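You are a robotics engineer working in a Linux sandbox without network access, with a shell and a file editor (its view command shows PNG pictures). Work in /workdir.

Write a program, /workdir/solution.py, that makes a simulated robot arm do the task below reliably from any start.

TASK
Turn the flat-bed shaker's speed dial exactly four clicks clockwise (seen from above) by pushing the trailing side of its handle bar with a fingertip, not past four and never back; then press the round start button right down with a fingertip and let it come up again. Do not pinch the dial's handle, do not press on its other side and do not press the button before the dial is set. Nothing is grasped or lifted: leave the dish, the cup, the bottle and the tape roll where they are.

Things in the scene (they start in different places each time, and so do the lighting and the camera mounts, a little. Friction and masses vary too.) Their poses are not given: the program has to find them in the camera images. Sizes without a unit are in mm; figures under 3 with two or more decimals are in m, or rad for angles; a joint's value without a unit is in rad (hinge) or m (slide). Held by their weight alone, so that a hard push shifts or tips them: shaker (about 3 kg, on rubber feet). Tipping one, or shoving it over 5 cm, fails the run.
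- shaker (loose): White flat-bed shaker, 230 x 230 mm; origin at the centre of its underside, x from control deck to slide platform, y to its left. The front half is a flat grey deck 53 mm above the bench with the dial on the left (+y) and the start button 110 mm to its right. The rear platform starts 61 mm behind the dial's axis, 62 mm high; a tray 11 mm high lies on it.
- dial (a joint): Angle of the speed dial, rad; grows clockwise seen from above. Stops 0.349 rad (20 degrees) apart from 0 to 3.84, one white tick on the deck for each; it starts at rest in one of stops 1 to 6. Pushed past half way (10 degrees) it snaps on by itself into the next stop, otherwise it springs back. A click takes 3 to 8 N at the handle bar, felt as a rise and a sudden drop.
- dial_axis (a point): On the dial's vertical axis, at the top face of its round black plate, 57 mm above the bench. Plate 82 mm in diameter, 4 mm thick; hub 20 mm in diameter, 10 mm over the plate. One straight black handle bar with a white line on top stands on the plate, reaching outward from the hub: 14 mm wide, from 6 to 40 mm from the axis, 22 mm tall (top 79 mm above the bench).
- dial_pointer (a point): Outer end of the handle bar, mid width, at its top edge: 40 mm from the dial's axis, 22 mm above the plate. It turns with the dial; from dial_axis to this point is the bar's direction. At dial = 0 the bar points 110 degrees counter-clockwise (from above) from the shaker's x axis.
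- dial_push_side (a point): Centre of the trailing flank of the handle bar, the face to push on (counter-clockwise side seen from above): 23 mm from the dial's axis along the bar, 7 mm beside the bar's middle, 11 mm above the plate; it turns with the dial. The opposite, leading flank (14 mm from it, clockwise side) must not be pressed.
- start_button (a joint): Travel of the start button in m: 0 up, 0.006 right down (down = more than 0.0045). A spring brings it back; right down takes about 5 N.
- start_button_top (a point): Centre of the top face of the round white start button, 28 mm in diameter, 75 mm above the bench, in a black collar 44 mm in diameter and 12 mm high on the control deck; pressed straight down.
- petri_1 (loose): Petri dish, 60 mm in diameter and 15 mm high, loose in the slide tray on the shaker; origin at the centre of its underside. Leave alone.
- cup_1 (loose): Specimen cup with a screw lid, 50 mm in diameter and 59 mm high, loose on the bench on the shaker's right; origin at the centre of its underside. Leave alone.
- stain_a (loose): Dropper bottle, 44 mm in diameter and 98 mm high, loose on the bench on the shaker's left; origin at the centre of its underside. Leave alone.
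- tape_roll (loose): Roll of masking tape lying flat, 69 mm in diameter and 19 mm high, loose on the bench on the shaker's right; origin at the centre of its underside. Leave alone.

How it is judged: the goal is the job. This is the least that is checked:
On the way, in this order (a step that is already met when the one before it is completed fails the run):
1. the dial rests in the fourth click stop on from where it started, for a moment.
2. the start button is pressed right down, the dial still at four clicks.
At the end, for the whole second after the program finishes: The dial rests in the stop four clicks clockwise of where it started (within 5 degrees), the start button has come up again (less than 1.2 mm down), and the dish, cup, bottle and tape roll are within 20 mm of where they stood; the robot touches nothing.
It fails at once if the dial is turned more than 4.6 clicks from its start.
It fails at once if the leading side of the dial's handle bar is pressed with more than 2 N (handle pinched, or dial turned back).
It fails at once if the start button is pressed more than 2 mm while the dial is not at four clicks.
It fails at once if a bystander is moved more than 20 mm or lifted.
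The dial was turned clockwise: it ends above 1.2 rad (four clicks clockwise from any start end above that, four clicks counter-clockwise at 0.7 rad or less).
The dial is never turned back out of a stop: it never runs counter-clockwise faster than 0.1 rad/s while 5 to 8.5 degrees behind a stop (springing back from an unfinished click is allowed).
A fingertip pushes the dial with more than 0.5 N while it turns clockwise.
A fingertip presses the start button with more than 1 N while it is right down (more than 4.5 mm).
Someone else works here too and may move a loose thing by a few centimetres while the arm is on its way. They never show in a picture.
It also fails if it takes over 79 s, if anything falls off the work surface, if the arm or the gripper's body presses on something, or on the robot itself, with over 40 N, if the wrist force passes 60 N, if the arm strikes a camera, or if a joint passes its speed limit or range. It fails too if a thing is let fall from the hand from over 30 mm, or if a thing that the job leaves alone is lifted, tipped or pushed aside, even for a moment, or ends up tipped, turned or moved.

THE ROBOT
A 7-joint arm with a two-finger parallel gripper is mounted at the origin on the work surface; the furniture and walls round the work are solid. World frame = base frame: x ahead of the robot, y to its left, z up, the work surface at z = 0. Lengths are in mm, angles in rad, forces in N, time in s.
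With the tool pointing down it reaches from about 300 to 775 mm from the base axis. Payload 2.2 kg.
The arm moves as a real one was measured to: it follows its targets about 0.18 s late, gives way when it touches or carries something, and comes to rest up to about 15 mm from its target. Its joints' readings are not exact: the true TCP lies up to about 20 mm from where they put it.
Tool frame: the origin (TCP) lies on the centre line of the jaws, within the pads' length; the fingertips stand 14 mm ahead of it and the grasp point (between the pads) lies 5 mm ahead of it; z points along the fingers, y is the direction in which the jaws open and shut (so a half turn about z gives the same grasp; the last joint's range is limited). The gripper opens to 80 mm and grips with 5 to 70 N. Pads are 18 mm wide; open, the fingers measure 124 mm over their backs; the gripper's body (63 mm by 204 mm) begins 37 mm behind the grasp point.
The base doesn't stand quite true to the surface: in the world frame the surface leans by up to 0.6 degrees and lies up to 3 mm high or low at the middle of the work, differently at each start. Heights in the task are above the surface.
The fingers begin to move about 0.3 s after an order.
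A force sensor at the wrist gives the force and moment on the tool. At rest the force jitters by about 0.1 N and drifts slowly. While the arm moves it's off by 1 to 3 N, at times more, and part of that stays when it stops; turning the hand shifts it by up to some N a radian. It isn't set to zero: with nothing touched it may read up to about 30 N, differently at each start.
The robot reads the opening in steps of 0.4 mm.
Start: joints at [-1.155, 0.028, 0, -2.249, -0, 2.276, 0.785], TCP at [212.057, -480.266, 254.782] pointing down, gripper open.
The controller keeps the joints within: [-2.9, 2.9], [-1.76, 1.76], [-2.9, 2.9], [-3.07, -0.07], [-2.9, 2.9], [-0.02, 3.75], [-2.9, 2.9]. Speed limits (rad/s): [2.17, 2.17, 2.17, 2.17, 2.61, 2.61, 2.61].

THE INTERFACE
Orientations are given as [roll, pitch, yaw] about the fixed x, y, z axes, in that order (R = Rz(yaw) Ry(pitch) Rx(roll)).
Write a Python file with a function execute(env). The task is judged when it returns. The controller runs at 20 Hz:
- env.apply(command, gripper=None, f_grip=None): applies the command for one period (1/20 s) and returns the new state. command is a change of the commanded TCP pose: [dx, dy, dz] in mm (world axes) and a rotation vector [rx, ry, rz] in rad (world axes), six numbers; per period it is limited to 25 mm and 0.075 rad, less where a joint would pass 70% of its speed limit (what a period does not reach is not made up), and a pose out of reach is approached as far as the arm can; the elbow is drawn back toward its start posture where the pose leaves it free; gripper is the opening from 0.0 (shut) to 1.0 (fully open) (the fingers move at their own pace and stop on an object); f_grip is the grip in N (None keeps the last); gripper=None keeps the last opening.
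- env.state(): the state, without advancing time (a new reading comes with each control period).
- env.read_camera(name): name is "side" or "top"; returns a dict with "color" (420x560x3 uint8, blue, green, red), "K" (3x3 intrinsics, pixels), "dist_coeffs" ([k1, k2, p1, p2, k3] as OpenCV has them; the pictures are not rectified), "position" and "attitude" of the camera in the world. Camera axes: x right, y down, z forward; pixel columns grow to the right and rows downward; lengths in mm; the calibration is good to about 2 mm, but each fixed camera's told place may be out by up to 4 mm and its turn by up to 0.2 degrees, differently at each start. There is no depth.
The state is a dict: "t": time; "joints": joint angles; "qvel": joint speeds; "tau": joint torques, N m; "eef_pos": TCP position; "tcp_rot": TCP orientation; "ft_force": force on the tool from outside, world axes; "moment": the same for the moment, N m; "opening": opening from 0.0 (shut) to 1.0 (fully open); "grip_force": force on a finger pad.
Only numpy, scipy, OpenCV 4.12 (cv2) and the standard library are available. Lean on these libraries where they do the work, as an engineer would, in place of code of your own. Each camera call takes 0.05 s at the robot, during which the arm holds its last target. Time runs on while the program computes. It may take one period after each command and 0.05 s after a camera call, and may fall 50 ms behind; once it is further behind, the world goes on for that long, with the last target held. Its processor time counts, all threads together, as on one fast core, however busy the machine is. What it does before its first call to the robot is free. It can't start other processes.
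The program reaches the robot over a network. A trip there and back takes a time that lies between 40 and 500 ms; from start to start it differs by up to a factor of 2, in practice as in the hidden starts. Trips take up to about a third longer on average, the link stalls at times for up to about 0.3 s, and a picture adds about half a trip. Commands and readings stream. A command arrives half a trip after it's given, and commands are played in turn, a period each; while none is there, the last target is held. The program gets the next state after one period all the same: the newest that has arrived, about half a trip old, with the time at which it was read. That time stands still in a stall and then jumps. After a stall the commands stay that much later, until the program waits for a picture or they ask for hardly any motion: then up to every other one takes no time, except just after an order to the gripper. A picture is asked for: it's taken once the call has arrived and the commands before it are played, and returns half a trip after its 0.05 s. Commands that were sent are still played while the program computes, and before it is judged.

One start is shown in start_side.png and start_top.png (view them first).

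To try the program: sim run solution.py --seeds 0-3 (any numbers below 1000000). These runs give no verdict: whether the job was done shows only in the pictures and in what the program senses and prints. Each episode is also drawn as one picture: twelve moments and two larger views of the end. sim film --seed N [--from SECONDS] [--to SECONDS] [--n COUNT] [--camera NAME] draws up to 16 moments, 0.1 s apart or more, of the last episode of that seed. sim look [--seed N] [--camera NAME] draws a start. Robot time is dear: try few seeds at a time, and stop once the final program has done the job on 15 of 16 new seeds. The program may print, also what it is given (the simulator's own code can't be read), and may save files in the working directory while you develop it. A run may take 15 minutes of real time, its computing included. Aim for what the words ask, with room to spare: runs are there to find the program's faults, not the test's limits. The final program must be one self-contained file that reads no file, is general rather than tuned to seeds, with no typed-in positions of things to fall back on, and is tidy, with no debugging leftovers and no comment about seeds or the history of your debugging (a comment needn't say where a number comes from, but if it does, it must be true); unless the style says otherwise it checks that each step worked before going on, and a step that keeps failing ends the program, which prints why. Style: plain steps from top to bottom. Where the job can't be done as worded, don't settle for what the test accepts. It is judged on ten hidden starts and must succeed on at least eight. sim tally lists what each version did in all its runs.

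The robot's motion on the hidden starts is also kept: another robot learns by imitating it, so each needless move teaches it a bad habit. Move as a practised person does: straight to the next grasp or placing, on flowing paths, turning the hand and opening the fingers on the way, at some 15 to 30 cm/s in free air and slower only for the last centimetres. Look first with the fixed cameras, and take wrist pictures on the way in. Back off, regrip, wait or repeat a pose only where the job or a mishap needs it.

View /workdir/start_side.png

View /workdir/start_top.png

```bash
cd /workdir; ls -la; sim --help; sim run --help; sim look --help; sim film --help; python3 -V; nproc
```

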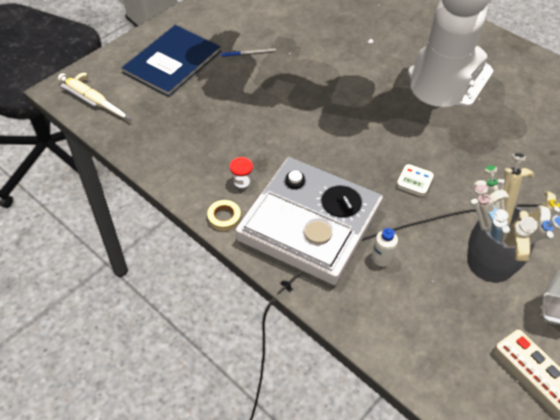

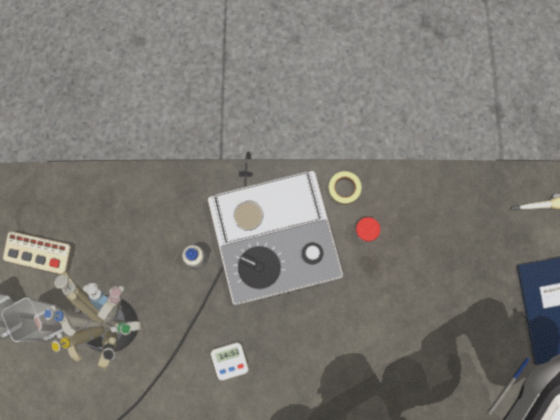

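```text
total 648
drwxr-xr-x  3 agent agent   4096 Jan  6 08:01 .
drwxr-xr-x 23 root  root    4096 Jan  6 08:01 ..
drwxr-xr-x  2 agent agent   4096 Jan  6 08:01 pics
-rw-r--r--  1 agent agent 308768 Jan  1  1970 start_side.png
-rw-r--r--  1 agent agent 338618 Jan  1  1970 start_top.png
usage: sim [-h] {run,look,film,tally} ...

positional arguments:
  {run,look,film,tally}

options:
  -h, --help            show this help message and exit
usage: sim run [-h] [--seeds SEEDS] [--film] program

positional arguments:
  program

options:
  -h, --help     show this help message and exit
  --seeds SEEDS
  --film
usage: sim look [-h] [--seed SEED] [--camera CAMERA]

options:
  -h, --help       show this help message and exit
  --seed SEED
  --camera CAMERA
usage: sim film [-h] [--seed SEED] [--from START] [--to STOP] [--n N]
                [--camera CAMERA]

options:
  -h, --help       show this help message and exit
  --seed SEED
  --from START
  --to STOP
  --n N
  --camera CAMERA
Python 3.13.15
4
```

```bash
cd /workdir; mkdir -p data; cat > grab.py <<'E'
import numpy as np, pickle, time, os
def execute(env):
    s=env.state(); 
    out={'state':s}
    for n in('top','side'):
        out[n]=env.read_camera(n)
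        print(n,{k:np.round(v,4).tolist() for k,v in out[n].items() if k!='color'}, env.state()['t'])
    print(s)
    pickle.dump(out,open('data/g_%d.pkl'%int(time.time()*1000),'wb'))
E
sim run grab.py --seeds 0-1; ls data pics; sim look --seed 2; sim tally
```

```text
seed 0: ran (1.65 s)
  peaks (forces smoothed over 0.04 s; joint_speed as a share of its limit): {'wrist_N': 0.07, 'joint_speed': 0.0}
  printed:
    top {'K': [[656.2836, 0.0, 286.2681], [0.0, 656.2836, 214.4447], [0.0, 0.0, 1.0]], 'dist_coeffs': [-0.2254, 0.0, 0.0, 0.0, 0.0], 'position': [350.6846, 37.3865, 1366.7103], 'attitude': [-2.9405, 0.0044, -1.5741]} 0.1333
    side {'K': [[658.4, 0.0, 277.7718], [0.0, 658.4, 203.4914], [0.0, 0.0, 1.0]], 'dist_coeffs': [0.1121, 0.0, 0.0, 0.0, 0.0], 'position': [1194.6734, 560.4679, 1118.2664], 'attitude': [-2.476, 0.0035, 2.3056]} 0.3083
    {'t': 0.0, 'joints': array([-1.15508366e+00,  2.65052189e-02,  1.50135464e-04, -2.24816237e+00,
           -6.58348549e-08,  2.27622092e+00,  7.85444063e-01]), 'qvel': array([-0.0016797 , -0.00028748, -0.00127408,  0.00063519,  0.00089535,
            0.00251014,  0.00037387]), 'tau': array([-1.00958674e-01, -2.89361866e+01, -1.15210271e-02,  2.06308410e+01,
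            4.72547603e-01,  2.20244420e+00,  1.74866321e-01]), 'eef_pos': array([ 212.20911439, -480.52420557,  255.61806152]), 'tcp_rot': array([-3.14158865e+00, -1.55333726e-03, -1.15498059e+00]), 'ft_force': array([ 2.53036237,  4.54551106, -7.59345517]), 'moment': array([ 0.13674984, -0.01441717,  0.0356428 ]), 'grip_force': 0.0, 'opening': 1.0000869565217392}
seed 1: ran (1.76 s)
  peaks (forces smoothed over 0.04 s; joint_speed as a share of its limit): {'wrist_N': 0.08, 'joint_speed': 0.0}
  printed:
    top {'K': [[656.2836, 0.0, 286.2681], [0.0, 656.2836, 214.4447], [0.0, 0.0, 1.0]], 'dist_coeffs': [-0.2254, 0.0, 0.0, 0.0, 0.0], 'position': [363.9753, 34.2936, 1362.9131], 'attitude': [-2.9731, -0.0054, -1.5899]} 0.1667
    side {'K': [[658.4, 0.0, 277.7718], [0.0, 658.4, 203.4914], [0.0, 0.0, 1.0]], 'dist_coeffs': [0.1121, 0.0, 0.0, 0.0, 0.0], 'position': [1221.3921, 572.5052, 1130.1585], 'attitude': [-2.4705, 0.0011, 2.3027]} 0.4
    {'t': 0.0, 'joints': array([-1.15509253e+00,  2.65291090e-02,  1.05327853e-04, -2.24819210e+00,
            7.94125036e-06,  2.27629518e+00,  7.85388125e-01]), 'qvel': array([-0.00140158, -0.00017144,  0.00202491,  0.00045326,  0.00080588,
            0.00199948,  0.00121851]), 'tau': array([  0.20454152, -28.95335892,   0.29404095,  20.64581608,
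             0.49789168,   2.21059774,   0.17364924]), 'eef_pos': array([ 212.18468846, -480.53693691,  255.59915284]), 'tcp_rot': array([-3.14158382e+00, -1.57396964e-03, -1.15498351e+00]), 'ft_force': array([ 0.58908913, -4.55998777, -1.96418952]), 'moment': array([ 0.00930234, -0.00506183,  0.0024289 ]), 'grip_force': 0.0, 'opening': 1.0000869565217392}
2 run
data:
g_1799222556237.pkl
g_1799222556306.pkl

pics:
picture: /workdir/pics/look_1.png
version 1, grab.py: 2 runs, on seeds 0-1; peak wrist force 0 N, highest fall 0 mm, largest shift of a thing to be left alone 0 mm
The program as it stands hasn't run.
```

View /workdir/pics/look_1.png

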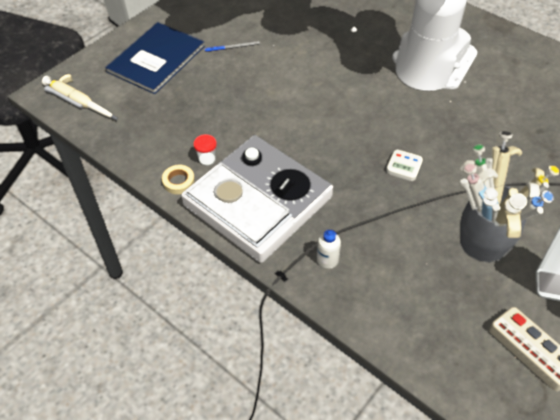

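```bash
cd /workdir; sim run grab.py --seeds 2-11 | grep -E "seed|top|side" | cut -c1-20,150-; cat > mos.py <<'E'
import pickle,glob,cv2,numpy as np
fs=sorted(glob.glob('data/g_*'))
for n in('top','side'):
    ims=[pickle.load(open(f,'rb'))[n]['color'] for f in fs]
    cv2.imwrite(f'pics/m_{n}.png',np.vstack([np.hstack(ims[i:i+3]) for i in range(0,12,3)]))
E
python3 mos.py
```

View /workdir/pics/m_top.png

View /workdir/pics/m_side.png

```text
seed 2: ran (1.67 s)
    top {'K': [[656..7757, 17.3556, 1386.551], 'attitude': [-2.9448, 0.0149, -1.5994]} 0.1417
    side {'K': [[658, 557.7416, 1134.5895], 'attitude': [-2.4956, 0.0075, 2.2769]} 0.325
seed 3: ran (1.67 s)
    top {'K': [[656..9949, 22.4544, 1378.0625], 'attitude': [-2.948, 0.0092, -1.5831]} 0.15
    side {'K': [[658558.9988, 1131.7419], 'attitude': [-2.5111, -0.0089, 2.3199]} 0.3333
seed 4: ran (1.83 s)
    top {'K': [[656..4692, 34.4448, 1362.9019], 'attitude': [-2.9442, 0.0034, -1.6437]} 0.2
    side {'K': [[658, 575.8471, 1134.6697], 'attitude': [-2.4745, -0.0209, 2.3594]} 0.4667
seed 5: ran (1.66 s)
    top {'K': [[656..5279, 20.6693, 1387.0903], 'attitude': [-2.9341, 0.012, -1.6068]} 0.1417
    side {'K': [[658552.2428, 1124.0049], 'attitude': [-2.4863, 0.0052, 2.2472]} 0.3167
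seed 6: ran (1.69 s)
    top {'K': [[656..8384, 10.952, 1391.6263], 'attitude': [-2.957, 0.0034, -1.5481]} 0.1417
    side {'K': [[658 557.7727, 1134.4223], 'attitude': [-2.5, -0.0061, 2.2836]} 0.3417
seed 7: ran (1.74 s)
    top {'K': [[656..1598, 32.5074, 1357.5301], 'attitude': [-2.9537, -0.0165, -1.5873]} 0.1667
    side {'K': [[658, 537.5396, 1114.0926], 'attitude': [-2.4884, -0.0158, 2.3107]} 0.3917
seed 8: ran (1.78 s)
    top {'K': [[656..9806, 41.1457, 1378.5017], 'attitude': [-2.9331, 0.0052, -1.6688]} 0.175
    side {'K': [[658, 576.8296, 1125.4278], 'attitude': [-2.4814, 0.0105, 2.2977]} 0.4167
seed 9: ran (1.77 s)
    top {'K': [[656..9115, 31.6298, 1384.9734], 'attitude': [-2.9372, -0.006, -1.4922]} 0.175
    side {'K': [[658, 550.2964, 1113.5498], 'attitude': [-2.4905, -0.0175, 2.3019]} 0.4167
seed 10: ran (1.83 s
    top {'K': [[656..197, 24.7797, 1394.2637], 'attitude': [-2.9541, -0.0067, -1.5992]} 0.2
    side {'K': [[658, 580.9987, 1110.7279], 'attitude': [-2.463, -0.0282, 2.3261]} 0.4583
seed 11: ran (1.78 s
    top {'K': [[656..0006, 35.6015, 1354.3408], 'attitude': [-2.9191, -0.0059, -1.5549]} 0.1833
    side {'K': [[658, 567.839, 1113.416], 'attitude': [-2.484, -0.0054, 2.3059]} 0.425
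```

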